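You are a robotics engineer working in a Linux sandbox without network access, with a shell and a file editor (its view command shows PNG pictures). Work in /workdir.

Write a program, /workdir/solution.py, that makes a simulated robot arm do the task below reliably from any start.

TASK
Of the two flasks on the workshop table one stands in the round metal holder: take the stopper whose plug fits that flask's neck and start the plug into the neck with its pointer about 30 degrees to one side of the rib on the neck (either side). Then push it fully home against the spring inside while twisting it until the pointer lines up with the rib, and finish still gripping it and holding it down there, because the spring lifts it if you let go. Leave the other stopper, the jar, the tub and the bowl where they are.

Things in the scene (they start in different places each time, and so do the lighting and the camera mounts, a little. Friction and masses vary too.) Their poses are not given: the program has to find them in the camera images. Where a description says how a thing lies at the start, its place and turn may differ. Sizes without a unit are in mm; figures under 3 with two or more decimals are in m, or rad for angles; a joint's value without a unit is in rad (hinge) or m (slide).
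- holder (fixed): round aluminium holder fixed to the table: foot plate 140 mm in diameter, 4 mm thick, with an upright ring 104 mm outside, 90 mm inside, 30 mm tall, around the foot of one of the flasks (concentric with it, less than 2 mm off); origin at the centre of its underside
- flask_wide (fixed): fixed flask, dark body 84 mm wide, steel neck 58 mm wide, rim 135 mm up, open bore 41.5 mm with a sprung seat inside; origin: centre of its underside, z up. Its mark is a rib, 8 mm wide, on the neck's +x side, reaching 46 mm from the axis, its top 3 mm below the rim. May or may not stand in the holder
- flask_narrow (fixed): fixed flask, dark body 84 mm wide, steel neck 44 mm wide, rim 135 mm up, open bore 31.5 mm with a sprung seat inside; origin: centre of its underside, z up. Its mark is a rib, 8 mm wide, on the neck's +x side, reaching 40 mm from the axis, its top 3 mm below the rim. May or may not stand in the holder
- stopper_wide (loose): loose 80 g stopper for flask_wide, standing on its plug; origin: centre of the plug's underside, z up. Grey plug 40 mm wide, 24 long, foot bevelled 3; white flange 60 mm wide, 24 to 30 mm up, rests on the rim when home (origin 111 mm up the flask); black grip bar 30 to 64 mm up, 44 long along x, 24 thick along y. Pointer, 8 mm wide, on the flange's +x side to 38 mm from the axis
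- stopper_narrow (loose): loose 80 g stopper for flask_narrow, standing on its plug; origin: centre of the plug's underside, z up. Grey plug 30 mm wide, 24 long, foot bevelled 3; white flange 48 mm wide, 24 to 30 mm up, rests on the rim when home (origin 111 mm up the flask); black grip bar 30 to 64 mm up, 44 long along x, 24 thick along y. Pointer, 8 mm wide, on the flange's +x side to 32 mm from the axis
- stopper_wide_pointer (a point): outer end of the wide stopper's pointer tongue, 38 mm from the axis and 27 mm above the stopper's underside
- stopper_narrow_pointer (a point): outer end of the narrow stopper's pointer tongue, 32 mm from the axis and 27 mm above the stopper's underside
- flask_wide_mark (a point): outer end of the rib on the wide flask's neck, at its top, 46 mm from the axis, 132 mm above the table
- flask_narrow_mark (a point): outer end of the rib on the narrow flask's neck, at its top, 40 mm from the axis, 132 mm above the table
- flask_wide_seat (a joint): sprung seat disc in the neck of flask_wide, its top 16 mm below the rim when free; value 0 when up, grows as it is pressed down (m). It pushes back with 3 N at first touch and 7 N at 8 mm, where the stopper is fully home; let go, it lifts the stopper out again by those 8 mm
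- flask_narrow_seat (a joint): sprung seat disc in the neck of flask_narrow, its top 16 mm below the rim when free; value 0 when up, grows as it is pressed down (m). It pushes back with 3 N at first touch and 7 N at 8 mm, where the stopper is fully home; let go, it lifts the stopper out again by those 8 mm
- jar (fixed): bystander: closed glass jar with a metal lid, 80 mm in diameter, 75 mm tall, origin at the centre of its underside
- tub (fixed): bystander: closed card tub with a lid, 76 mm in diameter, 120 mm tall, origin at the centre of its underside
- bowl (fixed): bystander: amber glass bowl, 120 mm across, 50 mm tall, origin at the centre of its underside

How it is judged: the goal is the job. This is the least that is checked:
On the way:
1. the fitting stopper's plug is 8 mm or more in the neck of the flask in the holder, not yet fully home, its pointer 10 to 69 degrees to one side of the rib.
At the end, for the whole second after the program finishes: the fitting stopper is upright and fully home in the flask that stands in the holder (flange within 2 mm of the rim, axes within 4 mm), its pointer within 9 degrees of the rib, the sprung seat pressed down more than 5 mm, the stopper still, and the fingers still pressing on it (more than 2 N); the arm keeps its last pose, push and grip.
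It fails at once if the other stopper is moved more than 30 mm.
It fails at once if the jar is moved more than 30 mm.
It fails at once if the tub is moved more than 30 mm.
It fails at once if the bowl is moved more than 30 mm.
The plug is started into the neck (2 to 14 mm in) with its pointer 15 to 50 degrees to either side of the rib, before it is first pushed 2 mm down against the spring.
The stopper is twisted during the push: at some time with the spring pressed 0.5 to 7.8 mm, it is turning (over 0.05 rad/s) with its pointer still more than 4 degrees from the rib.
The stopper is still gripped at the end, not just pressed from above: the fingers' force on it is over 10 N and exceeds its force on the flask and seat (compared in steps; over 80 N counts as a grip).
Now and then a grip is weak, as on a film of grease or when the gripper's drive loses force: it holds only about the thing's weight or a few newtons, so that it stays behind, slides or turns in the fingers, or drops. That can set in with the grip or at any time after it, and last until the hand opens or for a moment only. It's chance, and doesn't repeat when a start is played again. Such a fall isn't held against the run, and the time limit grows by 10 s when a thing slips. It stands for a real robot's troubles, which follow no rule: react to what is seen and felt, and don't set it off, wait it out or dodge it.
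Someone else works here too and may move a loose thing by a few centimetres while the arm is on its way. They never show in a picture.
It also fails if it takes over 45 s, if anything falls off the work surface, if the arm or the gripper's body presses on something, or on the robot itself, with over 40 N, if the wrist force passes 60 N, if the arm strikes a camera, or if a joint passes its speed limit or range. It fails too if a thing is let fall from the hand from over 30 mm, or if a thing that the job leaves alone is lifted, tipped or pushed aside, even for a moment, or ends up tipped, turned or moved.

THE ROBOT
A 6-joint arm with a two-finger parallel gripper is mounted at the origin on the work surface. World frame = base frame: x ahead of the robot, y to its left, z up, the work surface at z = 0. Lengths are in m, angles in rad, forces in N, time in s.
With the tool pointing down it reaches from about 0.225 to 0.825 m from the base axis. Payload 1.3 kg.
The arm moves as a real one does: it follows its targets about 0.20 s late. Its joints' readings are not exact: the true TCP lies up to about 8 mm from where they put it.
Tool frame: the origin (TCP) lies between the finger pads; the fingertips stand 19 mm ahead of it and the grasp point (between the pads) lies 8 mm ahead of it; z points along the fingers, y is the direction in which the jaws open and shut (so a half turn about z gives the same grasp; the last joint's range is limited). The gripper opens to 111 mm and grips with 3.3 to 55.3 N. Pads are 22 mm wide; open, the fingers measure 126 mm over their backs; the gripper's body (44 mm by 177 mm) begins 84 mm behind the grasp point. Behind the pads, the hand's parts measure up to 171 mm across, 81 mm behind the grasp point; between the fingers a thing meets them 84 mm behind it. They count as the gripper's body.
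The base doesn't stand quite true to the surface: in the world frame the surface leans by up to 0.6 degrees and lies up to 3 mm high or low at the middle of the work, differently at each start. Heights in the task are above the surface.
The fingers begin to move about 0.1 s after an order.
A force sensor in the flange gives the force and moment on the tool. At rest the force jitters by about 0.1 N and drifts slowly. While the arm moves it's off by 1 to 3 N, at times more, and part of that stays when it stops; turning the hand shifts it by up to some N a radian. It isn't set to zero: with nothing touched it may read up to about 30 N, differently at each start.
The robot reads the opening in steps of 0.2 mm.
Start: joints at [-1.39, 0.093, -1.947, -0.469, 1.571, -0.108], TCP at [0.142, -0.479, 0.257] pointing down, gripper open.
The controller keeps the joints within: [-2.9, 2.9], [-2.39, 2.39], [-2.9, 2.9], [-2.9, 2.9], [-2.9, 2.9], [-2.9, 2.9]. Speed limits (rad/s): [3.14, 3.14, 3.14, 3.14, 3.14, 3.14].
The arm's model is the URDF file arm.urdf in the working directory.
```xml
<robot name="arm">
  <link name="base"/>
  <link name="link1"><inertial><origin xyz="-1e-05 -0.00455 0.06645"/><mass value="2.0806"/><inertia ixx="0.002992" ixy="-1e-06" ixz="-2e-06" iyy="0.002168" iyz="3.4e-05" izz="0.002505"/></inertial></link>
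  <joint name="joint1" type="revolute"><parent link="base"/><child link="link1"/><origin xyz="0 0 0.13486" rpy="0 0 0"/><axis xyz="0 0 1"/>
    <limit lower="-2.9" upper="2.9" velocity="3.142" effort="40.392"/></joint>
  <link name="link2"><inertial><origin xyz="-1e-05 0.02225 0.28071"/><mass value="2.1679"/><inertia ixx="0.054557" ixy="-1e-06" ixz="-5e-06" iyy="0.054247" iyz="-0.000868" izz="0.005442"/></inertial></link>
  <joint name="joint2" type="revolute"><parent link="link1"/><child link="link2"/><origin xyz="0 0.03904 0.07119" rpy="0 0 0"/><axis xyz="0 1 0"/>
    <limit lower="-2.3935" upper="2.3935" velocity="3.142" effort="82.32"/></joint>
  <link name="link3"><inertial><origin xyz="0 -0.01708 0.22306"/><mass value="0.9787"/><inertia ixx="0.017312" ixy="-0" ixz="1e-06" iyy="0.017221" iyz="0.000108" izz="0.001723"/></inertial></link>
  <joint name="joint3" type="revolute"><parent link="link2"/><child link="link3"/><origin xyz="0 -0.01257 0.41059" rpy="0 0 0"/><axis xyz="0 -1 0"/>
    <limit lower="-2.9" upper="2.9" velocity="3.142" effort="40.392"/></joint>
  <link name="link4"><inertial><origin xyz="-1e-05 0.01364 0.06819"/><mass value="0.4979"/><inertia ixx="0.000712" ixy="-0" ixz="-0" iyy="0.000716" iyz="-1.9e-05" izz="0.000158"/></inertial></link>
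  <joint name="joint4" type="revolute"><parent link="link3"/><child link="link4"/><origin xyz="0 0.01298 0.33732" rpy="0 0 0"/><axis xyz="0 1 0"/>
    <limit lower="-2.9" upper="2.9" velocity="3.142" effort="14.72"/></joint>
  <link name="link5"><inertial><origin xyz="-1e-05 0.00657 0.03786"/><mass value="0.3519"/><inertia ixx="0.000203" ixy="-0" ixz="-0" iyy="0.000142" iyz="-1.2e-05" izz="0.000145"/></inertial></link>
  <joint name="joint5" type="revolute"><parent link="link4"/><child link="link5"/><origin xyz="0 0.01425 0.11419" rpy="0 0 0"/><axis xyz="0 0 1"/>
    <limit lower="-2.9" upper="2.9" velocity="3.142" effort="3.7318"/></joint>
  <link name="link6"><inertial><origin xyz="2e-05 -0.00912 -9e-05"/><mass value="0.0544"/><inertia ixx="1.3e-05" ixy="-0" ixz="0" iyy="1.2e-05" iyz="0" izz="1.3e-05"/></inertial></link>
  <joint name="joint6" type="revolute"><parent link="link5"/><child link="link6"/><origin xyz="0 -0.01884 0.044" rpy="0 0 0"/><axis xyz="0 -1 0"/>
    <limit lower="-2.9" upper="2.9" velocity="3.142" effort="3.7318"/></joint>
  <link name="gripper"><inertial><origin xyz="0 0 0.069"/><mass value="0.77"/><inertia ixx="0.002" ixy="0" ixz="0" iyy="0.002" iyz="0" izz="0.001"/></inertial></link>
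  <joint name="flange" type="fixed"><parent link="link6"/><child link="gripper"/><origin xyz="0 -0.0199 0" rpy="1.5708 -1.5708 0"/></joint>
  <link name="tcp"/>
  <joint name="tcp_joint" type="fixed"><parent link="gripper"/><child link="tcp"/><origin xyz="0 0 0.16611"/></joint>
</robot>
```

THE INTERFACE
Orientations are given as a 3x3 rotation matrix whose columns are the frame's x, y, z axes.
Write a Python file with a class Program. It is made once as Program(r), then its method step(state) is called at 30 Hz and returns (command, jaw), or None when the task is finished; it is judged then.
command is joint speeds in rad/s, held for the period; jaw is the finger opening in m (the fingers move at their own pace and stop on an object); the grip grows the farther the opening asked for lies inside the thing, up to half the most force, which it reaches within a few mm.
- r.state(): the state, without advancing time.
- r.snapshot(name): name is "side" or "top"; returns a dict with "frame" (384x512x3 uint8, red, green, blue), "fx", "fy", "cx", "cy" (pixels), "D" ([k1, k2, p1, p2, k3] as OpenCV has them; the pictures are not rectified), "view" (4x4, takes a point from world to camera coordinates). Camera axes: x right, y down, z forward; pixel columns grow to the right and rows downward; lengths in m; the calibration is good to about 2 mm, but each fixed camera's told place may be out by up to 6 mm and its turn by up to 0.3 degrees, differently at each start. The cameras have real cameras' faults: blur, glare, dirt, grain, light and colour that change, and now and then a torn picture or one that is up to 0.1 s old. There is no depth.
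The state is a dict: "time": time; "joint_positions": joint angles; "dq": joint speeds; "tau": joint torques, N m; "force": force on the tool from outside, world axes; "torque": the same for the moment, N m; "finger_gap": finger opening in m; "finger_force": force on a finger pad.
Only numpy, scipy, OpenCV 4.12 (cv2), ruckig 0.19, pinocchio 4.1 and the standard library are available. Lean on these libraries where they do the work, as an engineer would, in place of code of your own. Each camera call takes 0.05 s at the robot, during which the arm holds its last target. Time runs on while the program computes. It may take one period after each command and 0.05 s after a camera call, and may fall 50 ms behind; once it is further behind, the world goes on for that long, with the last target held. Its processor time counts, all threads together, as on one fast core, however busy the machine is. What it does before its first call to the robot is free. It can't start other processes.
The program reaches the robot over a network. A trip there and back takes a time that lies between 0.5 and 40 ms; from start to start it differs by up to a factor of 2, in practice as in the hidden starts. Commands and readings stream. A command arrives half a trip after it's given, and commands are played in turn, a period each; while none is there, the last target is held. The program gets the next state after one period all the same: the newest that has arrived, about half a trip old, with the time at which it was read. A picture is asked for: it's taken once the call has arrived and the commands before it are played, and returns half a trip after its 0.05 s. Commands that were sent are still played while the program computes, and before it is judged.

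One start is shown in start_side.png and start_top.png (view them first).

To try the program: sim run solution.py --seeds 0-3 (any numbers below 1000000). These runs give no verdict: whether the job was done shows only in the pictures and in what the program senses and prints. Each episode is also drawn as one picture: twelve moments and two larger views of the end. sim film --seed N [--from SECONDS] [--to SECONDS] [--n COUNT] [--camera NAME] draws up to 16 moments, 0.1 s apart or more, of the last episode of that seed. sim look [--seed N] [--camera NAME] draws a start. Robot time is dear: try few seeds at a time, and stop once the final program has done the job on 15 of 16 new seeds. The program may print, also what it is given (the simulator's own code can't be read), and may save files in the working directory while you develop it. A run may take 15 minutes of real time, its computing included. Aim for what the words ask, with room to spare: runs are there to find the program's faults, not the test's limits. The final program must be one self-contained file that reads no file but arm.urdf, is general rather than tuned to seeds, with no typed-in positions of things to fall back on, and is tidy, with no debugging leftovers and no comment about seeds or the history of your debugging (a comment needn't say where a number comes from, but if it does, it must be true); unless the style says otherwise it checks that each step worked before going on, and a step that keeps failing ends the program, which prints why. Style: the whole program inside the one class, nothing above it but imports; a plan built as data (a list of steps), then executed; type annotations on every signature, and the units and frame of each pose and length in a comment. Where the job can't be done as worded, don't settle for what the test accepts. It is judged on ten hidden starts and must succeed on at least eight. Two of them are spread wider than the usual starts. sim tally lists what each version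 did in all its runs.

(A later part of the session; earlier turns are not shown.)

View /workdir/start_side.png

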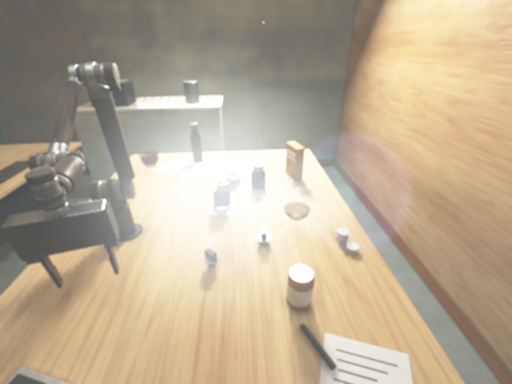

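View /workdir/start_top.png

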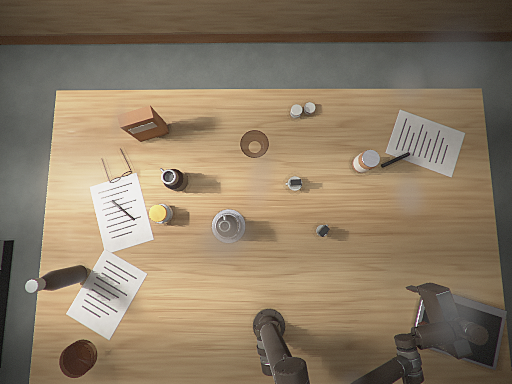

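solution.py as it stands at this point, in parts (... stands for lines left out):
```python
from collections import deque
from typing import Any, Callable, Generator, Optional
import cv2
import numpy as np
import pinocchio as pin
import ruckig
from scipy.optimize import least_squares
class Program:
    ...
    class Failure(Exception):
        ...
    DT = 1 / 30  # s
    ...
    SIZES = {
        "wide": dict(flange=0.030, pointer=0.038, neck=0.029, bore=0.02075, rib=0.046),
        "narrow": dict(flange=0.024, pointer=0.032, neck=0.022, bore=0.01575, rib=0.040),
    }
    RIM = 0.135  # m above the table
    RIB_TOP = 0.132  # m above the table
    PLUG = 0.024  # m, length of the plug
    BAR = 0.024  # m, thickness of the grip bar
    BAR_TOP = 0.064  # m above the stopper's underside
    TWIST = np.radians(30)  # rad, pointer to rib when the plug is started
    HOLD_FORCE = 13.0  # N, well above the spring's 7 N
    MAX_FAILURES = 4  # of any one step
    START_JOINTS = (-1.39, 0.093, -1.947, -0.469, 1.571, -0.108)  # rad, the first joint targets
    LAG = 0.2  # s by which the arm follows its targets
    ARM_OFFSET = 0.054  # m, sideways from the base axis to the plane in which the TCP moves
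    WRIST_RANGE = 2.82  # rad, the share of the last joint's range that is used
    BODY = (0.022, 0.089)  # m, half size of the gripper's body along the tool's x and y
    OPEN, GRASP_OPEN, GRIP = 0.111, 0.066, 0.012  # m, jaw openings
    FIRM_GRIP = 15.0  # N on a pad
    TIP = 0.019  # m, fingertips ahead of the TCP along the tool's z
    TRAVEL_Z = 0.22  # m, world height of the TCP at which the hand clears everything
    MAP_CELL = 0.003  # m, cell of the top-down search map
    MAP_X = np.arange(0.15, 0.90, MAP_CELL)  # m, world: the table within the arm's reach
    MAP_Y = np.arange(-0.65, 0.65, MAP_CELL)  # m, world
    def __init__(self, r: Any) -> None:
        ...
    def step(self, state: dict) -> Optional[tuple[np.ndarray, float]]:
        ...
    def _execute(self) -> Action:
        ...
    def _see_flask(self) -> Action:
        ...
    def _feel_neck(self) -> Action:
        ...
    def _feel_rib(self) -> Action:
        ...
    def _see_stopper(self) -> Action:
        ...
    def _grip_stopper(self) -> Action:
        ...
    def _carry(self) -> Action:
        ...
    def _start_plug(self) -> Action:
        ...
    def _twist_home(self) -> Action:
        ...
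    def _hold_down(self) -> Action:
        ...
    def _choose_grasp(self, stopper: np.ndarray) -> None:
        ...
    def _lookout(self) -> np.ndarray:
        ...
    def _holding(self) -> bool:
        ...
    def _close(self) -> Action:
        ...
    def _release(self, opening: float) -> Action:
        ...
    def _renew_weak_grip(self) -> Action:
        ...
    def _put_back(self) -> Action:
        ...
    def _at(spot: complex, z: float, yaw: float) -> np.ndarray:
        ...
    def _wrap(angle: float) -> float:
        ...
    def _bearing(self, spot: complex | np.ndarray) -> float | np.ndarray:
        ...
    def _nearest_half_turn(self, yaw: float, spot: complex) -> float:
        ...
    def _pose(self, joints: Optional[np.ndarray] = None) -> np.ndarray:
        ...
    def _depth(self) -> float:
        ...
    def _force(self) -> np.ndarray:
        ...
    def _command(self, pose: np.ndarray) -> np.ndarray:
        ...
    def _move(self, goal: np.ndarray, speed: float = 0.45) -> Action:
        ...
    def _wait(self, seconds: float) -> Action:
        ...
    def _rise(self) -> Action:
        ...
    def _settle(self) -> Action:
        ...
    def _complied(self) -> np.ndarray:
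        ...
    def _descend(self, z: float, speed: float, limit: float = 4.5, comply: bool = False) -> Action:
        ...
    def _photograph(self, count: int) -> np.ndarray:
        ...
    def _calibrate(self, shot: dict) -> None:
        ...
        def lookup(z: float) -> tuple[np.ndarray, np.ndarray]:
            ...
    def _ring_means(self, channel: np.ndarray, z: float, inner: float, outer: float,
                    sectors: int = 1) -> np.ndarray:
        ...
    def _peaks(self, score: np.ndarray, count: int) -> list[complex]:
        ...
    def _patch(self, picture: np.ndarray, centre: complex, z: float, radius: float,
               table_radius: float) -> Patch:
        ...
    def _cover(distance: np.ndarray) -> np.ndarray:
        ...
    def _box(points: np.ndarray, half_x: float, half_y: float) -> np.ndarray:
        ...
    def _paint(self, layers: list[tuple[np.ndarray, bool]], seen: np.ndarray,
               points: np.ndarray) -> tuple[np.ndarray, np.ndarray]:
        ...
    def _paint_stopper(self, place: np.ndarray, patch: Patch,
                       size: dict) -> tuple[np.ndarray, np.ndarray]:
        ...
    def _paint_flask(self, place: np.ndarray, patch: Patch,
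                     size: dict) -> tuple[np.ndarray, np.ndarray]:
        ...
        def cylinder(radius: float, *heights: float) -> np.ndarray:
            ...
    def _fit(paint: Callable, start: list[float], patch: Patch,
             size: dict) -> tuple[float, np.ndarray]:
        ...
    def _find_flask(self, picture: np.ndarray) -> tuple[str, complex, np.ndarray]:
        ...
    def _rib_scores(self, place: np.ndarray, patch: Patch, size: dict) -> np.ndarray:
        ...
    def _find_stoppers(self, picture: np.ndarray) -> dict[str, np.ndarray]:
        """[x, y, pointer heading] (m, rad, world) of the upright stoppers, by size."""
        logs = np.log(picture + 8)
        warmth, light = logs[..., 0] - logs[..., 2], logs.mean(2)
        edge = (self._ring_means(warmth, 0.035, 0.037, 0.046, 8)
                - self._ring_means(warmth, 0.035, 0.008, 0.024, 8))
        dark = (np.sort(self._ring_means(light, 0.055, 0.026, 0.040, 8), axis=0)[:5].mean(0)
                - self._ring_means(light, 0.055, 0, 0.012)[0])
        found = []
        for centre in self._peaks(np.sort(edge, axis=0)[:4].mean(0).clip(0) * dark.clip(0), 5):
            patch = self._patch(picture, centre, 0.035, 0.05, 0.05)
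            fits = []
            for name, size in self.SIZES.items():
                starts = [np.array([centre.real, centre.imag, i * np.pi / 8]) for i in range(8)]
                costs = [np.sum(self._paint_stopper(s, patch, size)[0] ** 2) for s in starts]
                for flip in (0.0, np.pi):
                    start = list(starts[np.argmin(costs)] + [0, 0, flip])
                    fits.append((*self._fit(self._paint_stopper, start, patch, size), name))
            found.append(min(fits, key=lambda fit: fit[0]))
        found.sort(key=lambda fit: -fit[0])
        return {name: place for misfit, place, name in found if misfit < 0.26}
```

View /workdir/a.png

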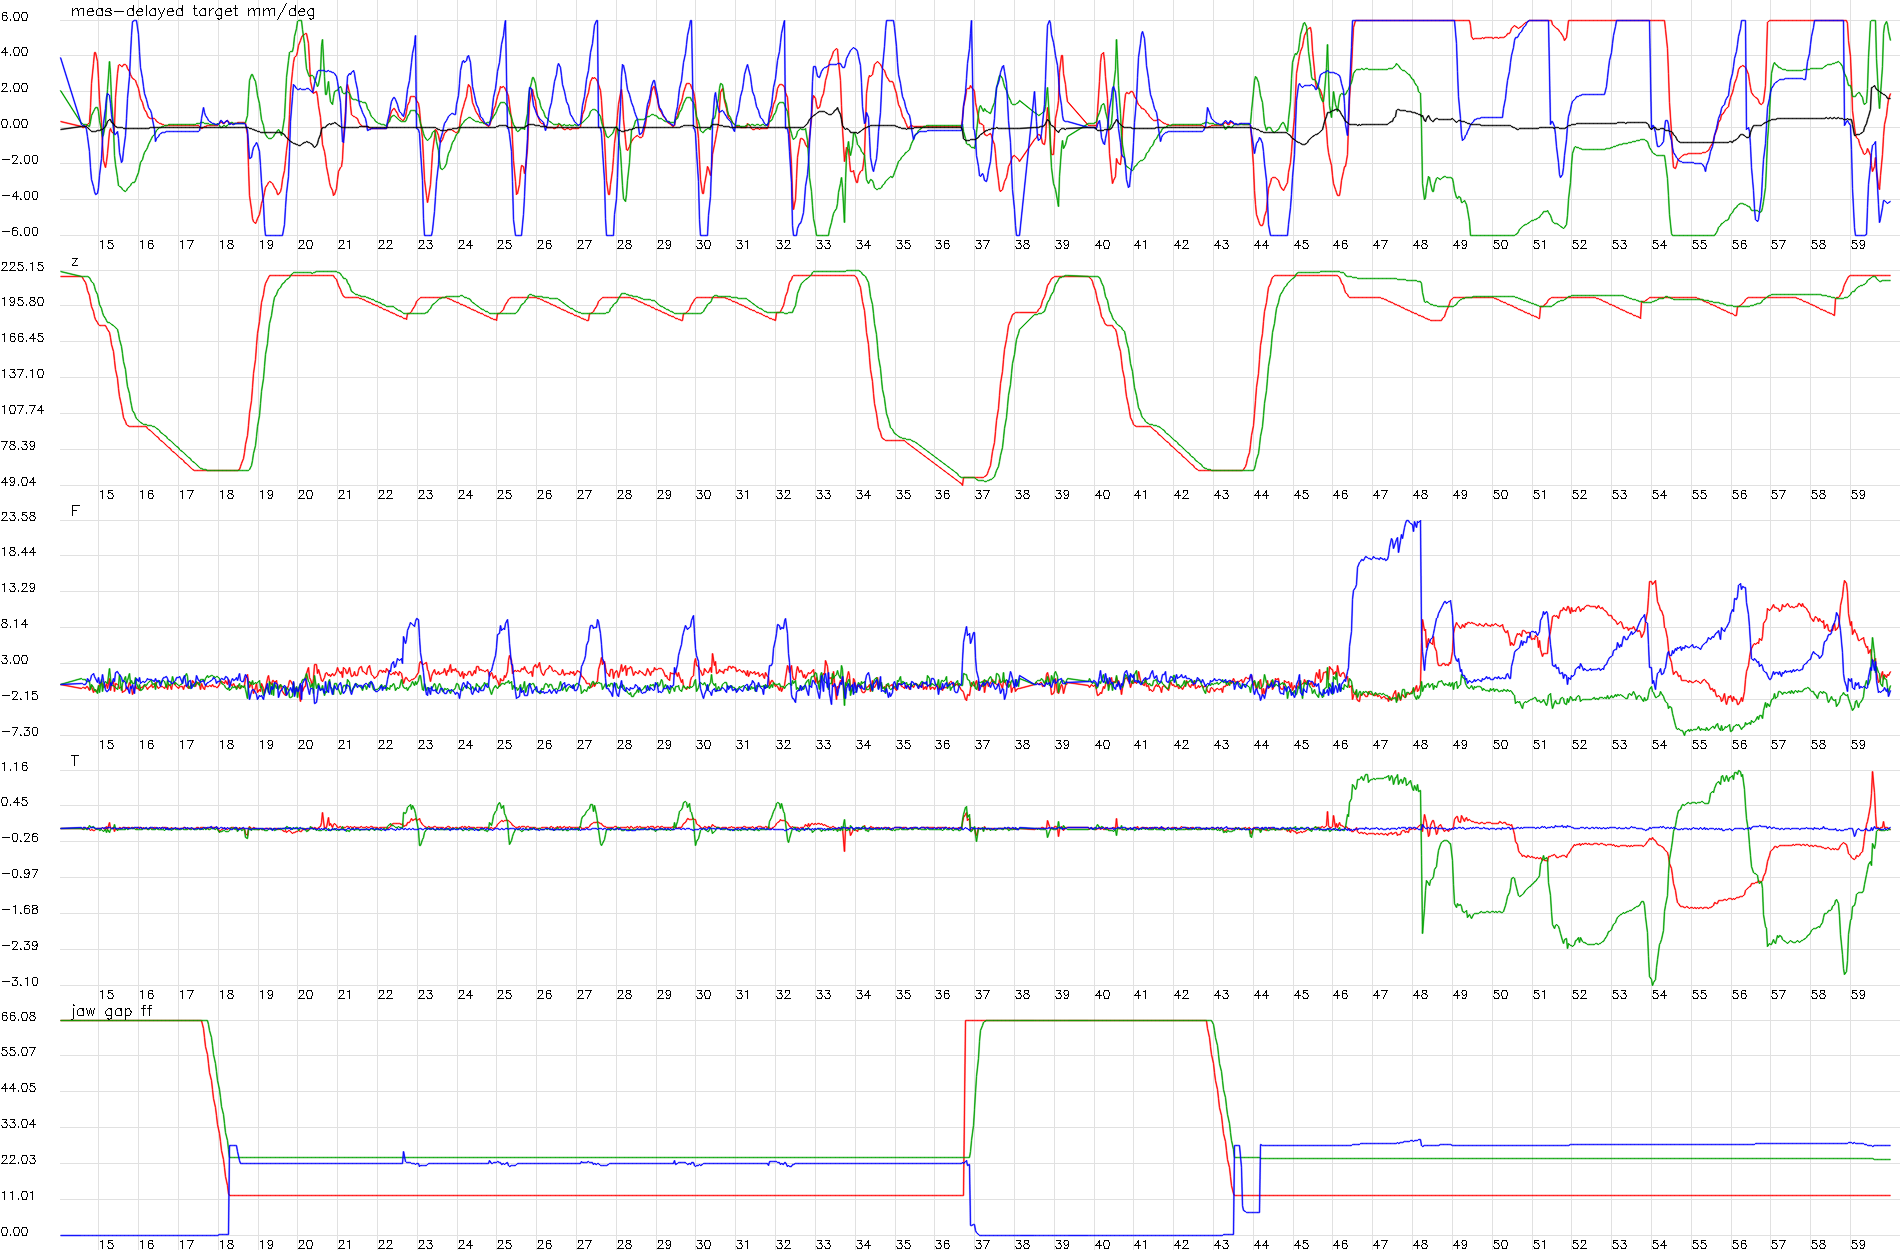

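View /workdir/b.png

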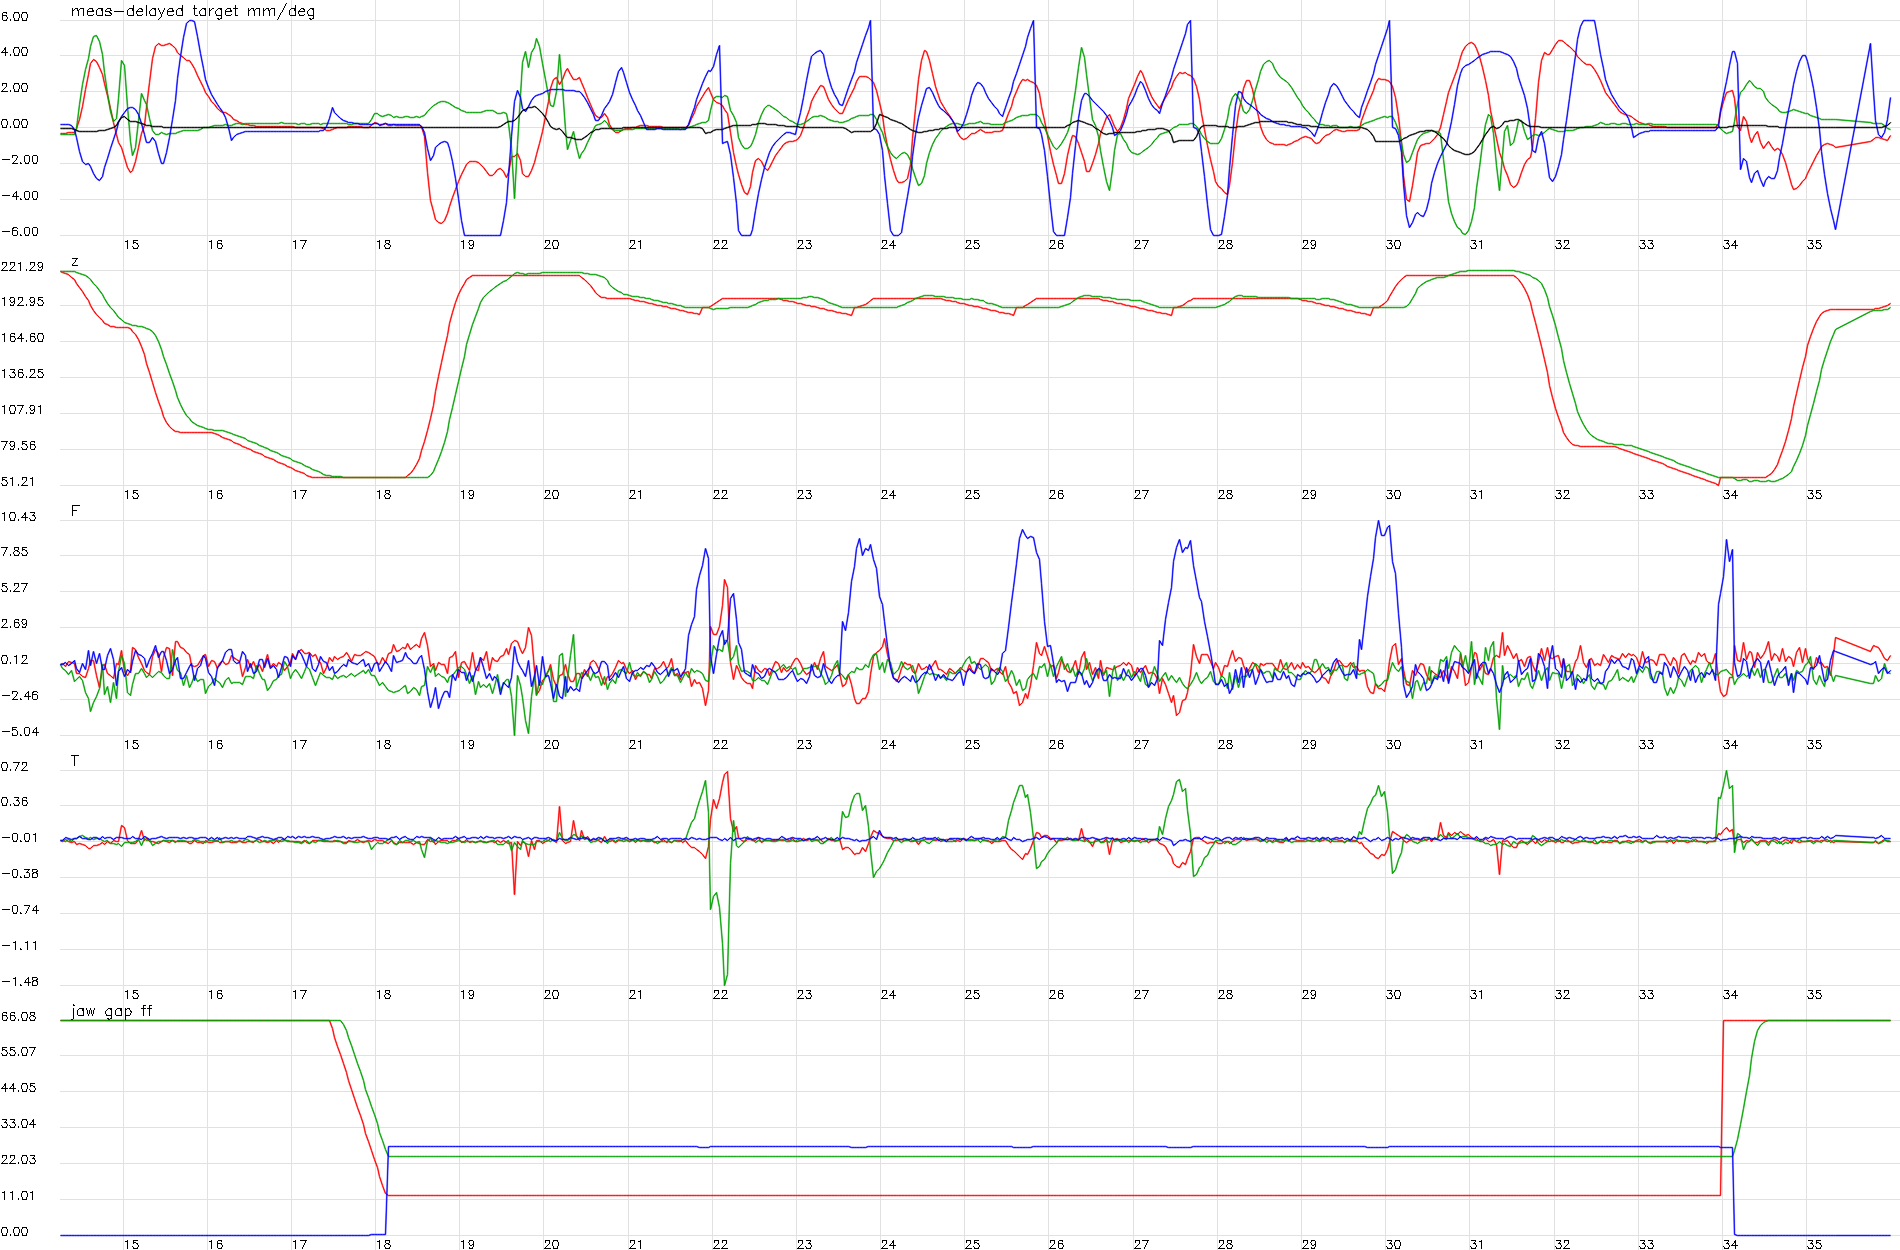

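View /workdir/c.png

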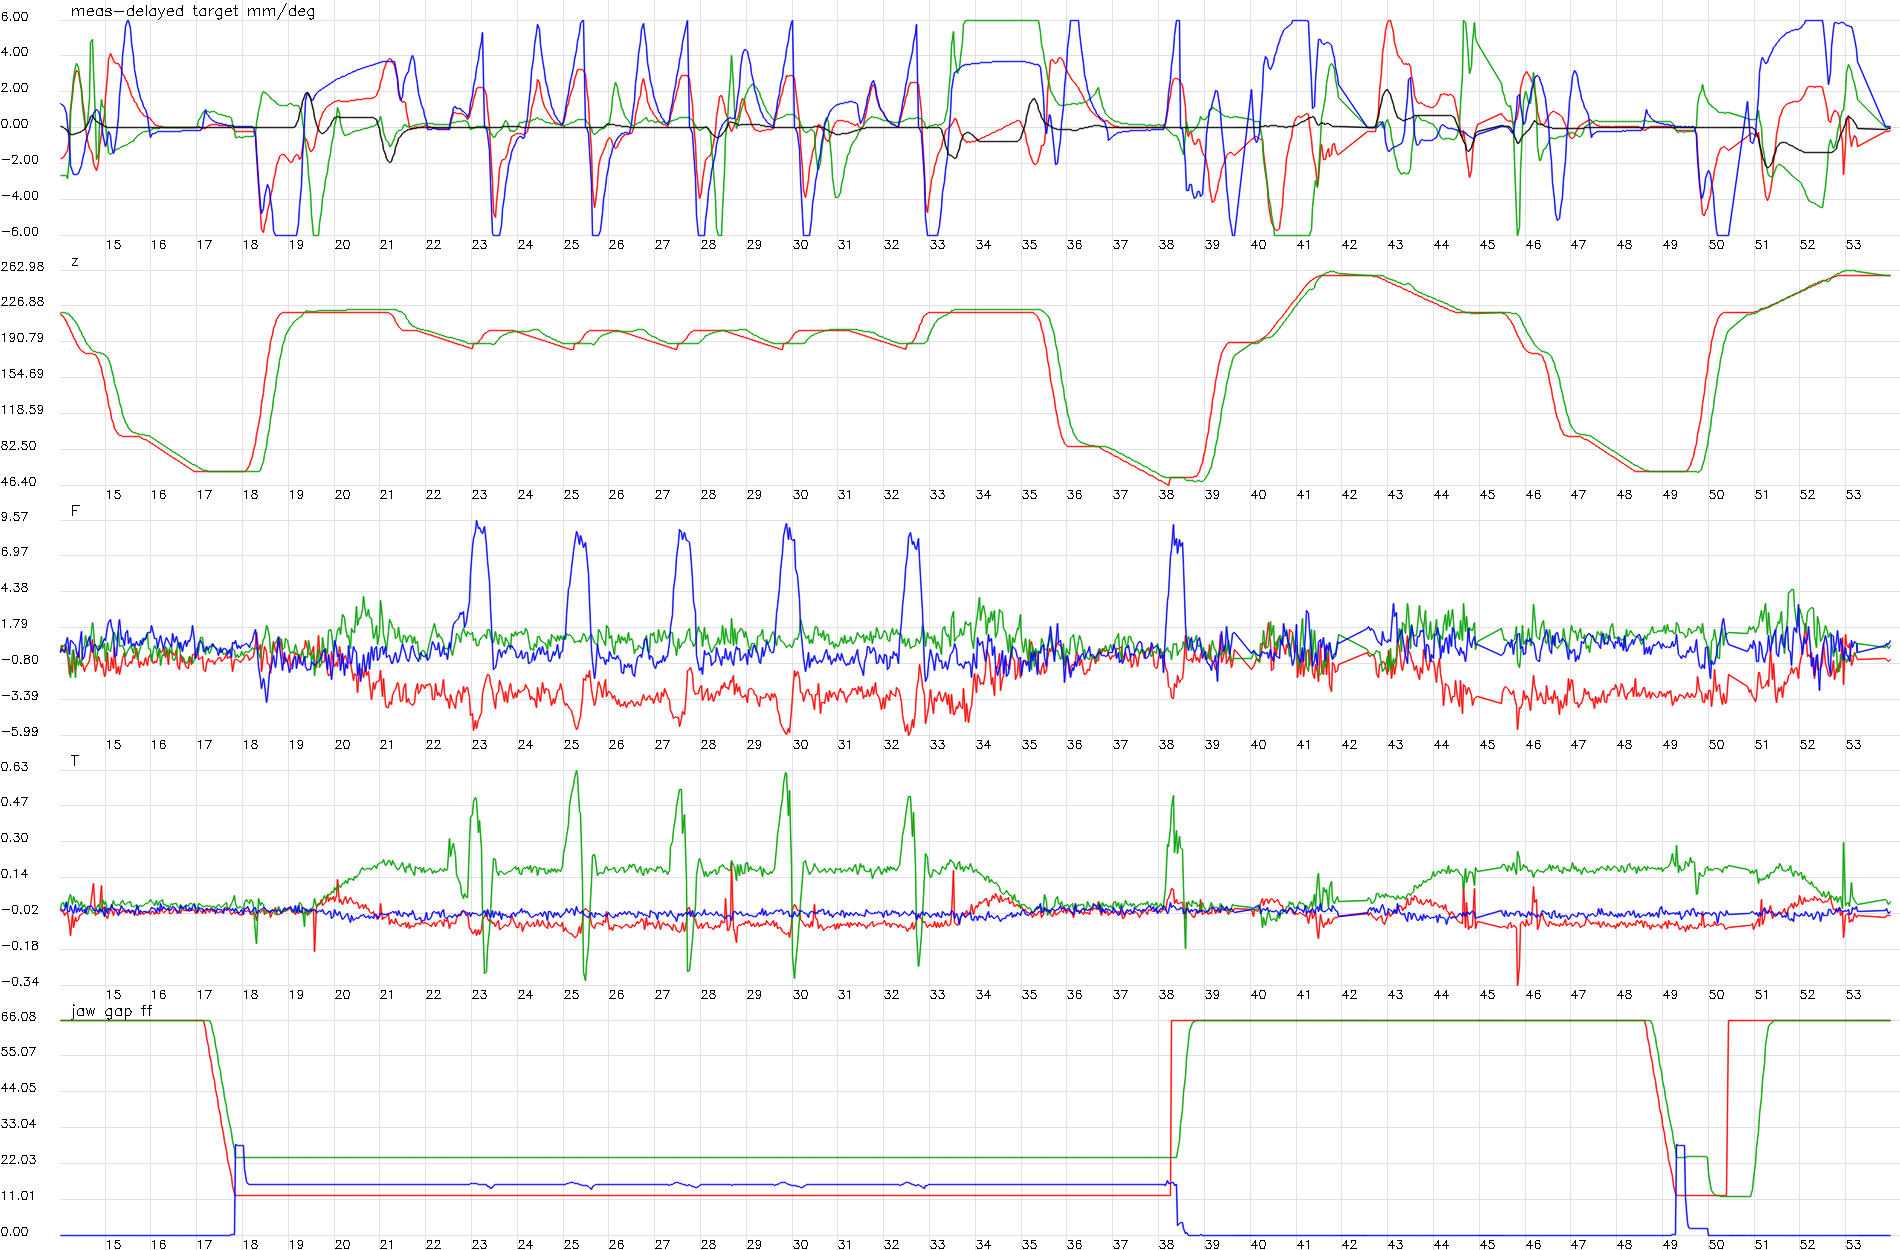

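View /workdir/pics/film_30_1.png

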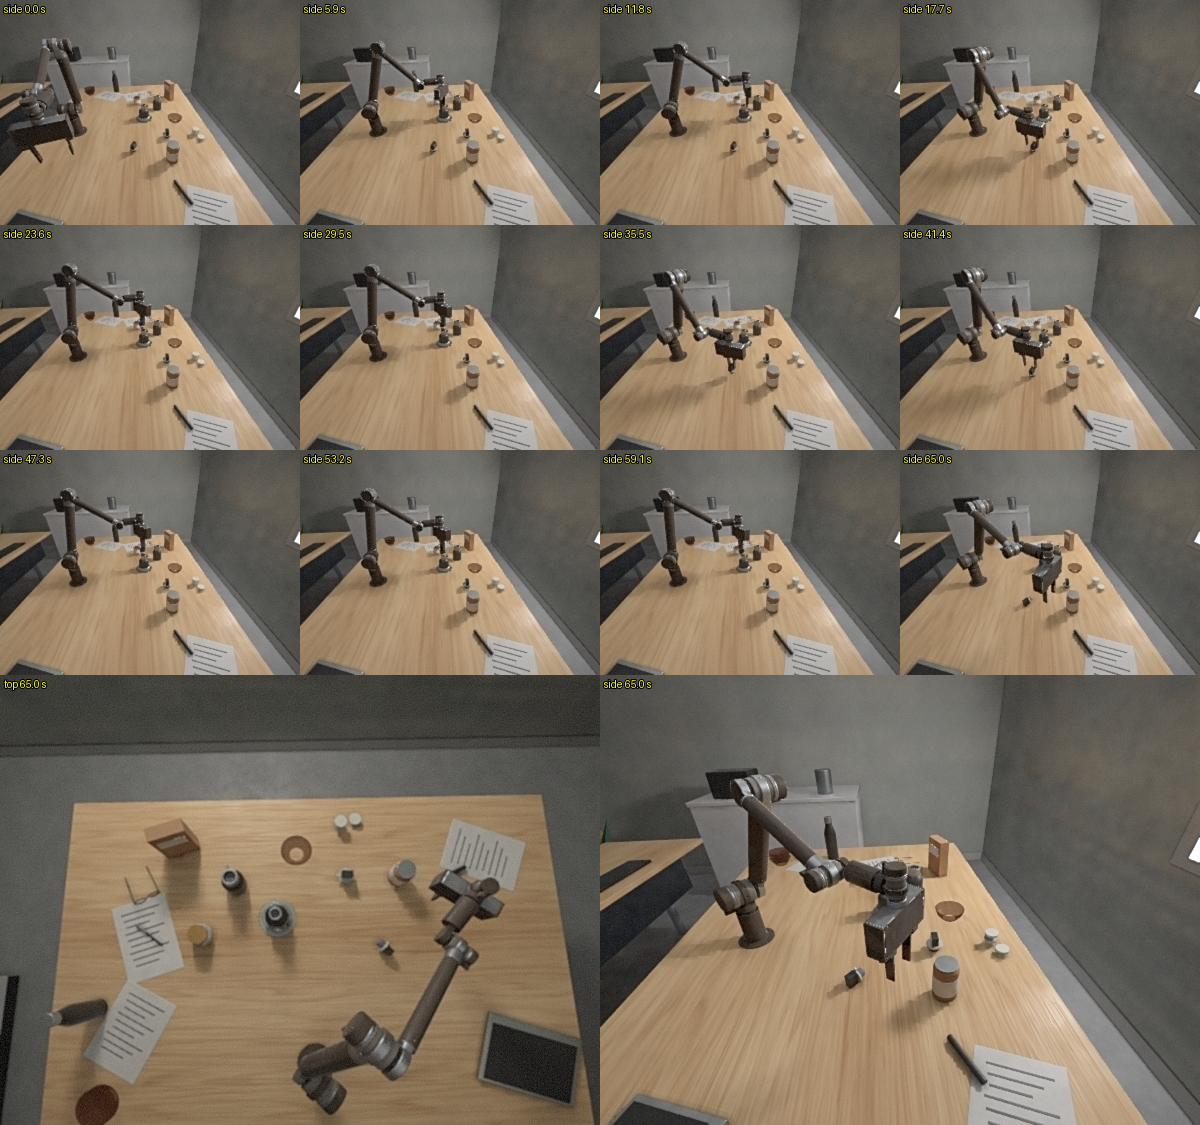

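```bash
cd /workdir; cat > an.py <<'E'
import pickle,numpy as np,pinocchio as pin,sys
from scipy.ndimage import label
np.set_printoptions(precision=1,suppress=True,linewidth=200)
m=pin.buildModelFromUrdf('arm.urdf');d=m.createData();f=m.getFrameId('tcp')
def pt(q,l):
    pin.framesForwardKinematics(m,d,q); T=d.oMf[f]; return (T.translation+l*T.rotation[:,2])*1000
if __name__=='__main__':
  for s in sys.argv[1:]:
    L=pickle.load(open(f'data/r{s}.pkl','rb'))['log']; print('seed',s)
    for i in np.where((np.diff(L[:,15])>.01)&(L[:-1,0]<10))[0]:
        b=L[i-20:i-10].mean(0)
        for j in range(i-4,i+6):
            u=1j*np.exp(1j*L[i,4]); F=L[j]-b; p=pt(L[j,24:30],.01)
            print(' %s %.2f yaw %.0f pos %.1f gapoff %.1f F %.1f FT %.1f ff %.1f'%('*' if j==i+1 else ' ',L[j,0],np.degrees(L[j,4]),((p[0]+1j*p[1])/u).real,L[j,16]*500-22,((F[9]+1j*F[10])/u).real,((-F[13]+1j*F[12])/u).real/.18,L[j,17]))
    w=np.where((L[:,0]>21.2)&(L[:,0]<33))[0]; base=np.median(L[w],0); lab,n=label(L[w,11]-base[11]>3)
    for k in range(1,n+1):
        I=w[lab==k]
        if len(I)<5: continue
        D=L[I]-base; A=np.block([[D[:,9:10],D[:,11:12],0*D[:,:1]],[D[:,10:11],0*D[:,:1],D[:,11:12]]]); y=np.r_[-D[:,13],D[:,12]]
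        x=np.linalg.lstsq(A,y)[0]; x2=np.linalg.lstsq(A[:,1:],y-.221*A[:,0])[0]
        print('  t %.1f yaw %.0f'%(L[I[0],0],np.degrees(L[I[0],4])),'tgt',L[I[0]-5,1:3]*1000,'plug',pt(L[I[0]-2,24:30],.055),pt(L[I[len(I)//2],24:30],.055),pt(L[I[-1]+2,24:30],.055),'lever,r',x*1000,x2*1000)
E
python3 an.py 0 1 2 3; sim film --seed 3 --from 21.5 --to 25.7 --n 4 --camera side
```

```text
seed 0
   5.82 yaw -81 pos 461.0 gapoff 3.5 F 0.3 FT 0.0 ff 0.0
   5.85 yaw -81 pos 461.0 gapoff 2.9 F -0.0 FT 0.1 ff 0.0
   5.88 yaw -81 pos 461.0 gapoff 2.3 F 0.1 FT -0.1 ff 0.0
   5.92 yaw -81 pos 461.0 gapoff 1.8 F 0.1 FT -0.3 ff 0.2
   5.95 yaw -81 pos 460.5 gapoff 1.2 F -2.3 FT -3.5 ff 1.5
 * 5.98 yaw -81 pos 460.0 gapoff 0.5 F -6.5 FT -7.9 ff 3.4
   6.02 yaw -81 pos 459.7 gapoff 0.1 F -9.2 FT -11.1 ff 17.3
   6.05 yaw -81 pos 459.6 gapoff -0.0 F -9.4 FT -11.5 ff 27.5
   6.08 yaw -81 pos 459.6 gapoff -0.0 F -8.6 FT -10.9 ff 27.5
   6.12 yaw -81 pos 460.1 gapoff 0.9 F -0.9 FT -0.9 ff 0.4
   8.35 yaw -21 pos 321.4 gapoff 3.0 F -0.5 FT 0.0 ff 0.0
   8.38 yaw -21 pos 321.4 gapoff 2.4 F -0.1 FT -0.0 ff 0.0
   8.42 yaw -21 pos 321.4 gapoff 1.9 F -0.3 FT -0.0 ff 0.0
   8.45 yaw -21 pos 320.6 gapoff 1.2 F -0.5 FT -0.0 ff 0.0
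   8.48 yaw -21 pos 320.1 gapoff 0.7 F -0.8 FT 0.0 ff 0.0
 * 8.52 yaw -21 pos 320.0 gapoff 0.1 F -0.5 FT 0.1 ff 15.7
   8.55 yaw -21 pos 320.0 gapoff -0.0 F -1.2 FT -0.6 ff 27.6
   8.58 yaw -21 pos 320.0 gapoff -0.0 F -0.5 FT -0.3 ff 27.6
   8.62 yaw -21 pos 320.0 gapoff -0.0 F -1.1 FT 0.2 ff 27.6
   8.65 yaw -21 pos 320.0 gapoff 1.0 F -1.0 FT -0.1 ff 0.0
picture: /workdir/pics/part_0_3.png
Traceback (most recent call last):
  File "/workdir/an.py", line 21, in <module>
    print('  t %.1f yaw %.0f'%(L[I[0],0],np.degrees(L[I[0],4])),'tgt',L[I[0]-5,1:3]*1000,'plug',pt(L[I[0]-2,24:30],.055),pt(L[I[len(I)//2],24:30],.055),pt(L[I[-1]+2,24:30],.055),'lever,r',x*1000,x2*1000)
                                                                                                                                                           ~^^^^^^^^^^^^^^^
IndexError: index 771 is out of bounds for axis 0 with size 770
```

```bash
cd /workdir; python3 an.py 1 2 3
```

View /workdir/pics/part_0_3.png

```text
seed 1
   5.76 yaw -26 pos 347.2 gapoff 3.5 F 0.1 FT -0.1 ff 0.0
   5.79 yaw -26 pos 346.5 gapoff 2.9 F -0.2 FT -0.0 ff 0.0
   5.83 yaw -26 pos 346.1 gapoff 2.3 F -0.8 FT -0.9 ff 0.6
   5.86 yaw -26 pos 345.5 gapoff 1.8 F -2.2 FT -1.7 ff 0.5
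   5.89 yaw -26 pos 345.0 gapoff 1.2 F -2.1 FT -2.5 ff 0.8
 * 5.92 yaw -26 pos 344.4 gapoff 0.5 F -1.4 FT -2.4 ff 0.9
   5.96 yaw -26 pos 344.0 gapoff -0.0 F -2.0 FT -3.5 ff 10.3
   5.99 yaw -26 pos 344.0 gapoff -0.1 F -2.1 FT -3.6 ff 27.3
   6.03 yaw -26 pos 344.0 gapoff -0.1 F -1.8 FT -2.4 ff 27.0
   6.06 yaw -26 pos 344.6 gapoff 0.8 F -0.6 FT -1.3 ff 0.9
   8.53 yaw 34 pos -176.3 gapoff 7.1 F 0.3 FT -0.2 ff 0.0
   8.56 yaw 34 pos -176.8 gapoff 6.5 F -0.8 FT -1.4 ff 0.6
   8.59 yaw 34 pos -177.3 gapoff 6.0 F -1.8 FT -2.8 ff 1.6
   8.62 yaw 34 pos -177.9 gapoff 5.3 F -2.5 FT -2.8 ff 1.3
   8.66 yaw 34 pos -178.4 gapoff 4.7 F -3.7 FT -4.0 ff 1.9
 * 8.69 yaw 34 pos -179.0 gapoff 4.2 F -4.6 FT -4.9 ff 2.9
   8.72 yaw 34 pos -179.6 gapoff 3.6 F -5.0 FT -5.3 ff 2.9
   8.76 yaw 34 pos -180.1 gapoff 3.0 F -5.7 FT -6.3 ff 3.5
   8.79 yaw 34 pos -180.7 gapoff 2.4 F -6.3 FT -7.0 ff 3.9
   8.82 yaw 34 pos -179.9 gapoff 3.4 F -4.0 FT -3.0 ff 1.5
  t 22.5 yaw 34 tgt [511.4 134.3] plug [512.7 135.1 139.4] [513.6 135.4 134.8] [507.7 133.6 134.9] lever,r [175.8 -17.2   6.4] [-14.    4.4]
  t 24.9 yaw 34 tgt [515.5 137.1] plug [516.1 137.6 134.9] [518.4 138.8 134.8] [511.7 137.  134.9] lever,r [184.4 -25.9   4.8] [-24.2   3.3]
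  t 27.2 yaw 34 tgt [507.3 131.5] plug [507.4 131.7 134.9] [510.7 132.7 134.9] [503.5 130.8 135. ] lever,r [182.6  -8.9   2.5] [-4.8  1.5]
  t 29.5 yaw 34 tgt [519.7 139.9] plug [519.9 140.2 134.9] [522.8 141.8 134.8] [516.  139.6 134.9] lever,r [171.7 -17.9  14. ] [-12.1  14.2]
  t 31.9 yaw 34 tgt [503.1 128.7] plug [503.1 128.8 135.3] [506.1 130.4 135. ] [498.3 127.9 135.5] lever,r [190.5  -1.4   6.7] [4.7 6. ]
seed 2
   5.59 yaw -68 pos 469.3 gapoff 5.3 F -0.3 FT -0.0 ff 0.0
   5.62 yaw -68 pos 469.3 gapoff 4.6 F -0.2 FT -0.0 ff 0.0
   5.66 yaw -68 pos 469.3 gapoff 4.1 F -0.1 FT 0.0 ff 0.0
   5.69 yaw -68 pos 469.2 gapoff 3.5 F -0.2 FT -0.1 ff 0.1
   5.72 yaw -68 pos 468.8 gapoff 2.9 F -3.1 FT -3.0 ff 1.3
 * 5.76 yaw -68 pos 468.3 gapoff 2.3 F -6.8 FT -6.9 ff 2.9
   5.79 yaw -68 pos 467.8 gapoff 1.8 F -8.9 FT -9.1 ff 3.9
   5.83 yaw -68 pos 467.2 gapoff 1.2 F -10.2 FT -10.1 ff 4.3
   5.86 yaw -68 pos 466.7 gapoff 0.7 F -12.5 FT -12.5 ff 5.3
   5.89 yaw -68 pos 467.4 gapoff 1.5 F -3.6 FT -2.8 ff 1.1
   8.26 yaw -8 pos 168.9 gapoff 3.0 F 0.4 FT -0.1 ff 0.0
   8.29 yaw -8 pos 168.1 gapoff 2.4 F 0.6 FT -0.2 ff 0.0
   8.32 yaw -8 pos 167.6 gapoff 1.9 F 0.3 FT -0.1 ff 0.0
   8.36 yaw -8 pos 167.4 gapoff 1.2 F 0.4 FT -0.2 ff 0.3
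   8.39 yaw -8 pos 166.8 gapoff 0.7 F -0.6 FT -0.9 ff 0.3
 * 8.43 yaw -8 pos 166.5 gapoff 0.1 F 0.0 FT -1.0 ff 9.9
   8.46 yaw -8 pos 166.5 gapoff -0.0 F 0.1 FT -0.8 ff 27.6
   8.49 yaw -8 pos 166.5 gapoff -0.0 F -0.9 FT -1.0 ff 27.6
   8.53 yaw -8 pos 166.5 gapoff -0.0 F -0.7 FT -0.9 ff 27.6
   8.56 yaw -8 pos 166.7 gapoff 0.9 F -0.2 FT -0.1 ff 0.0
  t 22.9 yaw 112 tgt [466.1 102.8] plug [466.8 103.2 135. ] [468.8 102.8 134. ] [460.2 102.1 132.6] lever,r [194.4  15.3  -3. ] [17.8 -3.2]
  t 25.1 yaw 112 tgt [464.2 107.5] plug [465.  107.5 134.2] [468.2 108.  134. ] [460.  107.1 132.9] lever,r [228.9  10.4  -0.1] [ 9.7 -0.1]
  t 27.4 yaw 112 tgt [467.9  98.2] plug [468.8  98.6 134.1] [471.5  98.9 134. ] [465.   98.1 134.2] lever,r [184.4   5.8   6.6] [7.7 7.6]
  t 29.7 yaw 112 tgt [462.3 112.1] plug [462.7 112.6 134.3] [465.9 112.9 134.1] [459.4 112.1 134.3] lever,r [196.3  19.5   7.5] [23.4  8.5]
  t 32.4 yaw 112 tgt [469.8  93.6] plug [470.2  93.9 134.2] [473.   94.1 134. ] [464.5  93.5 135. ] lever,r [157.9  18.1   6.5] [27.6  9. ]
seed 3
   5.67 yaw -26 pos 329.2 gapoff 6.4 F 0.1 FT 0.0 ff 0.0
   5.71 yaw -26 pos 329.2 gapoff 5.8 F 0.2 FT 0.0 ff 0.0
   5.74 yaw -26 pos 329.3 gapoff 5.3 F 0.9 FT 0.7 ff 0.4
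   5.78 yaw -26 pos 329.8 gapoff 4.6 F 2.4 FT 2.4 ff 1.2
   5.81 yaw -26 pos 330.4 gapoff 4.1 F 3.8 FT 3.8 ff 1.9
 * 5.84 yaw -26 pos 330.9 gapoff 3.5 F 5.5 FT 6.1 ff 3.1
   5.88 yaw -26 pos 331.4 gapoff 3.0 F 8.7 FT 8.4 ff 4.3
   5.91 yaw -26 pos 331.9 gapoff 2.4 F 10.2 FT 10.5 ff 5.4
   5.94 yaw -26 pos 332.5 gapoff 1.8 F 12.5 FT 12.2 ff 6.3
   5.97 yaw -26 pos 331.6 gapoff 2.8 F 7.2 FT 6.9 ff 3.5
   8.21 yaw 34 pos -92.4 gapoff 3.0 F 0.3 FT 0.0 ff 0.0
   8.24 yaw 34 pos -92.1 gapoff 2.4 F 0.4 FT 0.1 ff 0.0
   8.28 yaw 34 pos -91.7 gapoff 1.9 F 0.7 FT 0.7 ff 0.7
   8.31 yaw 34 pos -91.0 gapoff 1.2 F 0.9 FT 0.8 ff 0.2
   8.34 yaw 34 pos -90.4 gapoff 0.7 F 0.6 FT 0.5 ff 0.1
 * 8.38 yaw 34 pos -90.3 gapoff 0.1 F 1.5 FT 1.5 ff 16.7
   8.41 yaw 34 pos -90.3 gapoff 0.1 F 0.9 FT 1.0 ff 27.7
   8.44 yaw 34 pos -90.3 gapoff 0.1 F 2.0 FT 1.4 ff 27.7
   8.47 yaw 34 pos -90.3 gapoff 0.1 F 1.7 FT 1.1 ff 27.7
   8.51 yaw 34 pos -90.5 gapoff 1.0 F 0.8 FT 0.5 ff 0.0
  t 21.8 yaw -26 tgt [407.1 165.6] plug [407.2 165.5 136.9] [409.  165.7 136.6] [409.1 167.5 135.4] lever,r [ 37.5 -48.5 -15.1] [ -7.8 -11.8]
  t 23.6 yaw -26 tgt [411.6 163.4] plug [412.8 163.7 138.1] [415.2 164.1 136.7] [409.4 161.6 136.7] lever,r [187.4   5.2 -17.9] [  9.5 -20.2]
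  t 25.5 yaw -26 tgt [402.6 167.7] plug [402.5 167.9 136.7] [406.  168.5 136.6] [401.  166.7 136.5] lever,r [190.7  -6.1  -0.9] [-2.8  0.3]
  t 27.4 yaw -26 tgt [416.1 161.2] plug [417.3 160.7 136.8] [419.9 161.3 136.8] [413.9 160.1 136.8] lever,r [210.3   5.5  -3.4] [ 7.3 -2.7]
  t 29.8 yaw -26 tgt [398.2 169.9] plug [398.1 170.  136.6] [401.5 170.5 136.6] [394.8 167.9 136.6] lever,r [215.8 -12.6  -4.5] [-12.2  -4.4]
```

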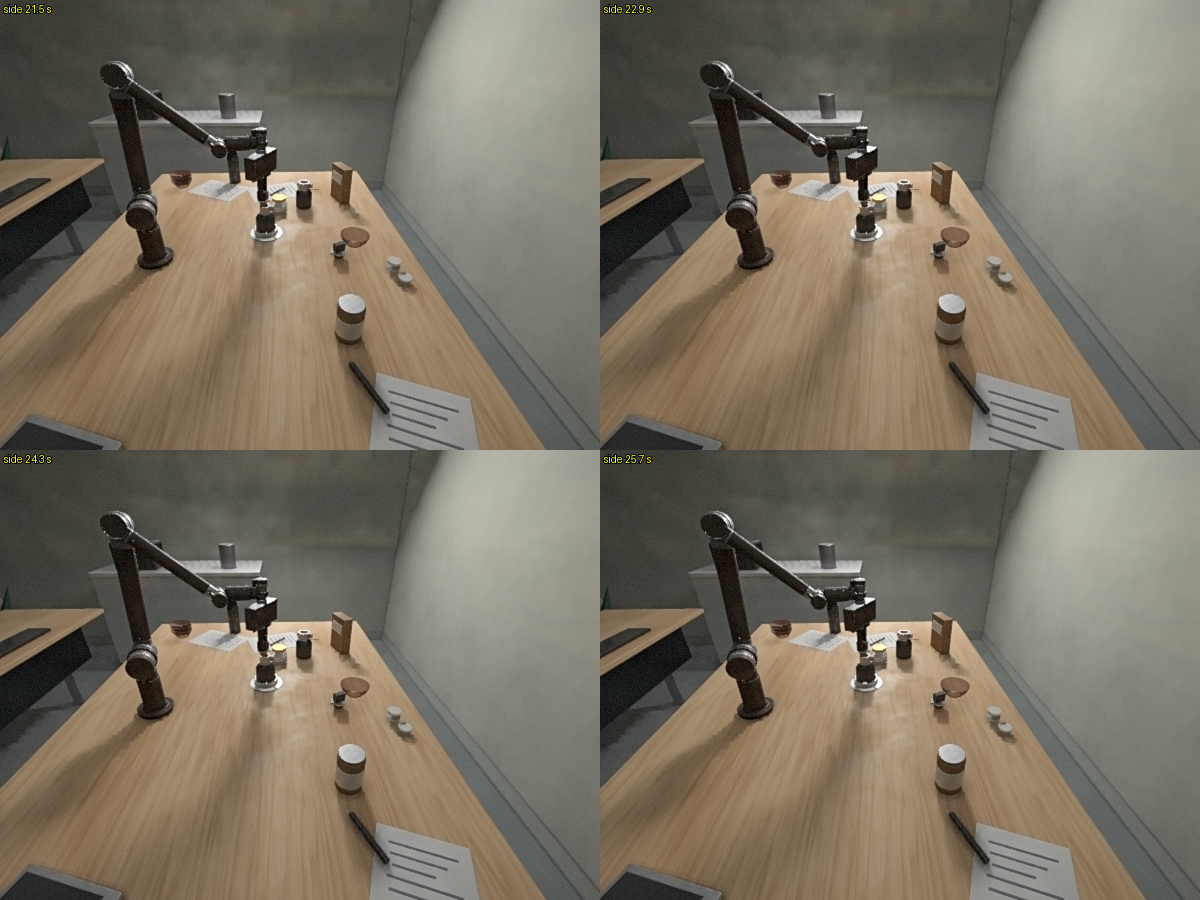

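```bash
cd /workdir; cat > tv2.py <<'E'
import pickle,numpy as np,glob
src=open('solution.py').read().replace("found.append(min(fits, key=lambda fit: fit[0]))","found.append(min(fits, key=lambda fit: fit[0])); m,pl,n=found[-1]; r,C=self._paint_stopper(pl,patch,self.SIZES[n]); out=abs(patch[0]+patch[1]*.035-complex(*pl[:2]))>.04; OUT.append((tag,n[0],m,*pl[:2],*C[[0,2,3]].ravel(),np.percentile(abs(patch[2][out,1]),80)/C[2,1]))")
OUT=[]; exec(src)
for f in sorted(glob.glob('data/[sr][0-9]*.pkl')):
    d=pickle.load(open(f,'rb')); p=Program(None)
    if 'top' in d: p._calibrate(d['top'][0]); P=[np.mean([x['frame'] for x in d['top']][:4],0)]
    else: p._calibrate(d['shot']); P=[x[1] for x in d['pics']]
    for i,im in enumerate(P): tag=f[5:-4]+'/%d'%i; p._find_stoppers(im.astype(np.float32))
OUT.sort(key=lambda o:o[2])
A=np.array([o[2:] for o in OUT if o[2]<.165]); print(len(A)); print(A.min(0).round(2),A.max(0).round(2),sep='\n')
for o in OUT:
    if .165<o[2]<.3: print(o[0],o[1],np.round(o[2:],2))
E
python3 tv2.py; python3 -c "
import pickle,numpy as np
L=pickle.load(open('data/r3.pkl','rb'))['log']; print(L[(L[:,0]>13.5)&(L[:,0]<15.2)][::3][:,[0,5,6,7]].round(3))"
```

```text
79
[ 0.07  0.35 -0.28  0.38  0.14  0.9   0.41  0.76 -0.05  0.04]
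[ 0.16  0.71 -0.02  0.56  0.37  1.7   1.22  0.96  0.02  0.13]
r2/4 n [ 0.17  0.65 -0.07  0.39  0.26  1.09  0.87  0.91 -0.01  0.06]
r2/5 n [ 0.17  0.65 -0.07  0.39  0.26  1.09  0.9   0.91 -0.01  0.06]
r1/5 n [ 0.17  0.64 -0.48  0.47  0.11  0.83 -0.03  0.96 -0.03 -1.51]
r2/1 n [ 0.18  0.65 -0.07  0.39  0.26  0.97  0.77  0.91 -0.01  0.09]
s9/0 n [ 0.18  0.68 -0.23  0.48  0.29  0.86  0.5   0.95  0.    0.19]
s2/0 n [ 0.18  0.65 -0.07  0.38  0.24  0.99  0.78  0.91 -0.01  0.09]
r2/7 n [ 0.18  0.65 -0.07  0.39  0.26  1.08  0.92  0.92 -0.01  0.06]
r2/2 n [ 0.18  0.65 -0.07  0.38  0.25  0.93  0.72  0.91 -0.01  0.07]
r2/8 n [ 0.19  0.65 -0.07  0.39  0.27  1.09  0.91  0.92 -0.01  0.06]
r1/3 n [ 0.19  0.42 -0.24  0.56  0.36  1.01  0.7   0.88  0.14  0.08]
r1/4 w [ 0.19  0.45 -0.42  1.01  0.71  0.81  0.57  0.89  0.22  0.24]
r2/1 w [0.19 0.6  0.16 0.75 0.54 0.65 0.42 0.9  0.2  0.17]
r1/2 w [ 0.2   0.46 -0.42  1.02  0.62  1.01  0.85  0.84  0.09  0.23]
s15/0 n [ 0.2   0.62 -0.17  0.46  0.25  1.03  0.65  0.88 -0.02  0.06]
r3/2 w [ 0.22  0.58 -0.21  0.96  0.66  0.74  0.43  0.89  0.24  0.09]
r0/2 w [ 0.22  0.73 -0.39  1.03  0.72  0.73  0.42  0.75  0.13  0.13]
s11/0 w [ 0.23  0.64 -0.5   0.64  0.22  0.98 -0.05  1.01 -0.06 -2.49]
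s4/0 n [ 0.23  0.64 -0.49  0.57  0.17  1.05 -0.06  1.07 -0.02 -1.  ]
r2/2 w [ 0.23  0.77 -0.23  0.88  0.64  0.68  0.46  0.84  0.19  0.23]
s17/0 w [ 0.25  0.15 -0.56  0.57  0.14  1.08 -0.07  0.98 -0.03 -1.01]
r2/8 w [0.25 0.13 0.   0.48 0.17 0.67 0.3  0.8  0.13 0.22]
r2/5 w [0.27 0.14 0.   0.47 0.15 0.7  0.27 0.82 0.13 0.27]
r3/4 w [ 0.28  0.67 -0.56  0.51  0.16  0.92  0.08  0.96  0.07  5.78]
s23/0 w [ 0.28  0.65 -0.5   0.45  0.13  0.75 -0.02  0.91  0.02 -2.11]
r3/0 w [ 0.28  0.68 -0.56  0.53  0.18  0.95  0.11  0.99  0.1   4.65]
s22/0 w [ 0.28  0.54  0.28  0.54  0.15  0.67  0.11  0.88 -0.05  3.41]
s10/0 w [ 0.29  0.67 -0.55  0.53  0.2   0.9   0.12  0.98  0.12  3.61]
s21/0 n [ 0.29  0.16 -0.57  0.58  0.18  1.13 -0.02  0.94  0.01 -2.03]
r0/1 w [ 0.29  0.4   0.12  0.55  0.12  0.98 -0.06  1.08 -0.04 -4.76]
[[13.508  0.452 -0.15   0.222]
 [13.608  0.452 -0.158  0.223]
 [13.708  0.453 -0.16   0.222]
 [14.283  0.455 -0.16   0.22 ]
 [14.383  0.455 -0.16   0.22 ]
 [14.483  0.455 -0.158  0.218]
 [14.583  0.461 -0.15   0.215]
 [14.683  0.471 -0.133  0.208]
 [14.783  0.484 -0.111  0.198]
 [14.883  0.497 -0.088  0.189]
 [14.983  0.507 -0.065  0.182]
 [15.083  0.511 -0.059  0.178]
 [15.183  0.514 -0.056  0.177]]
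```

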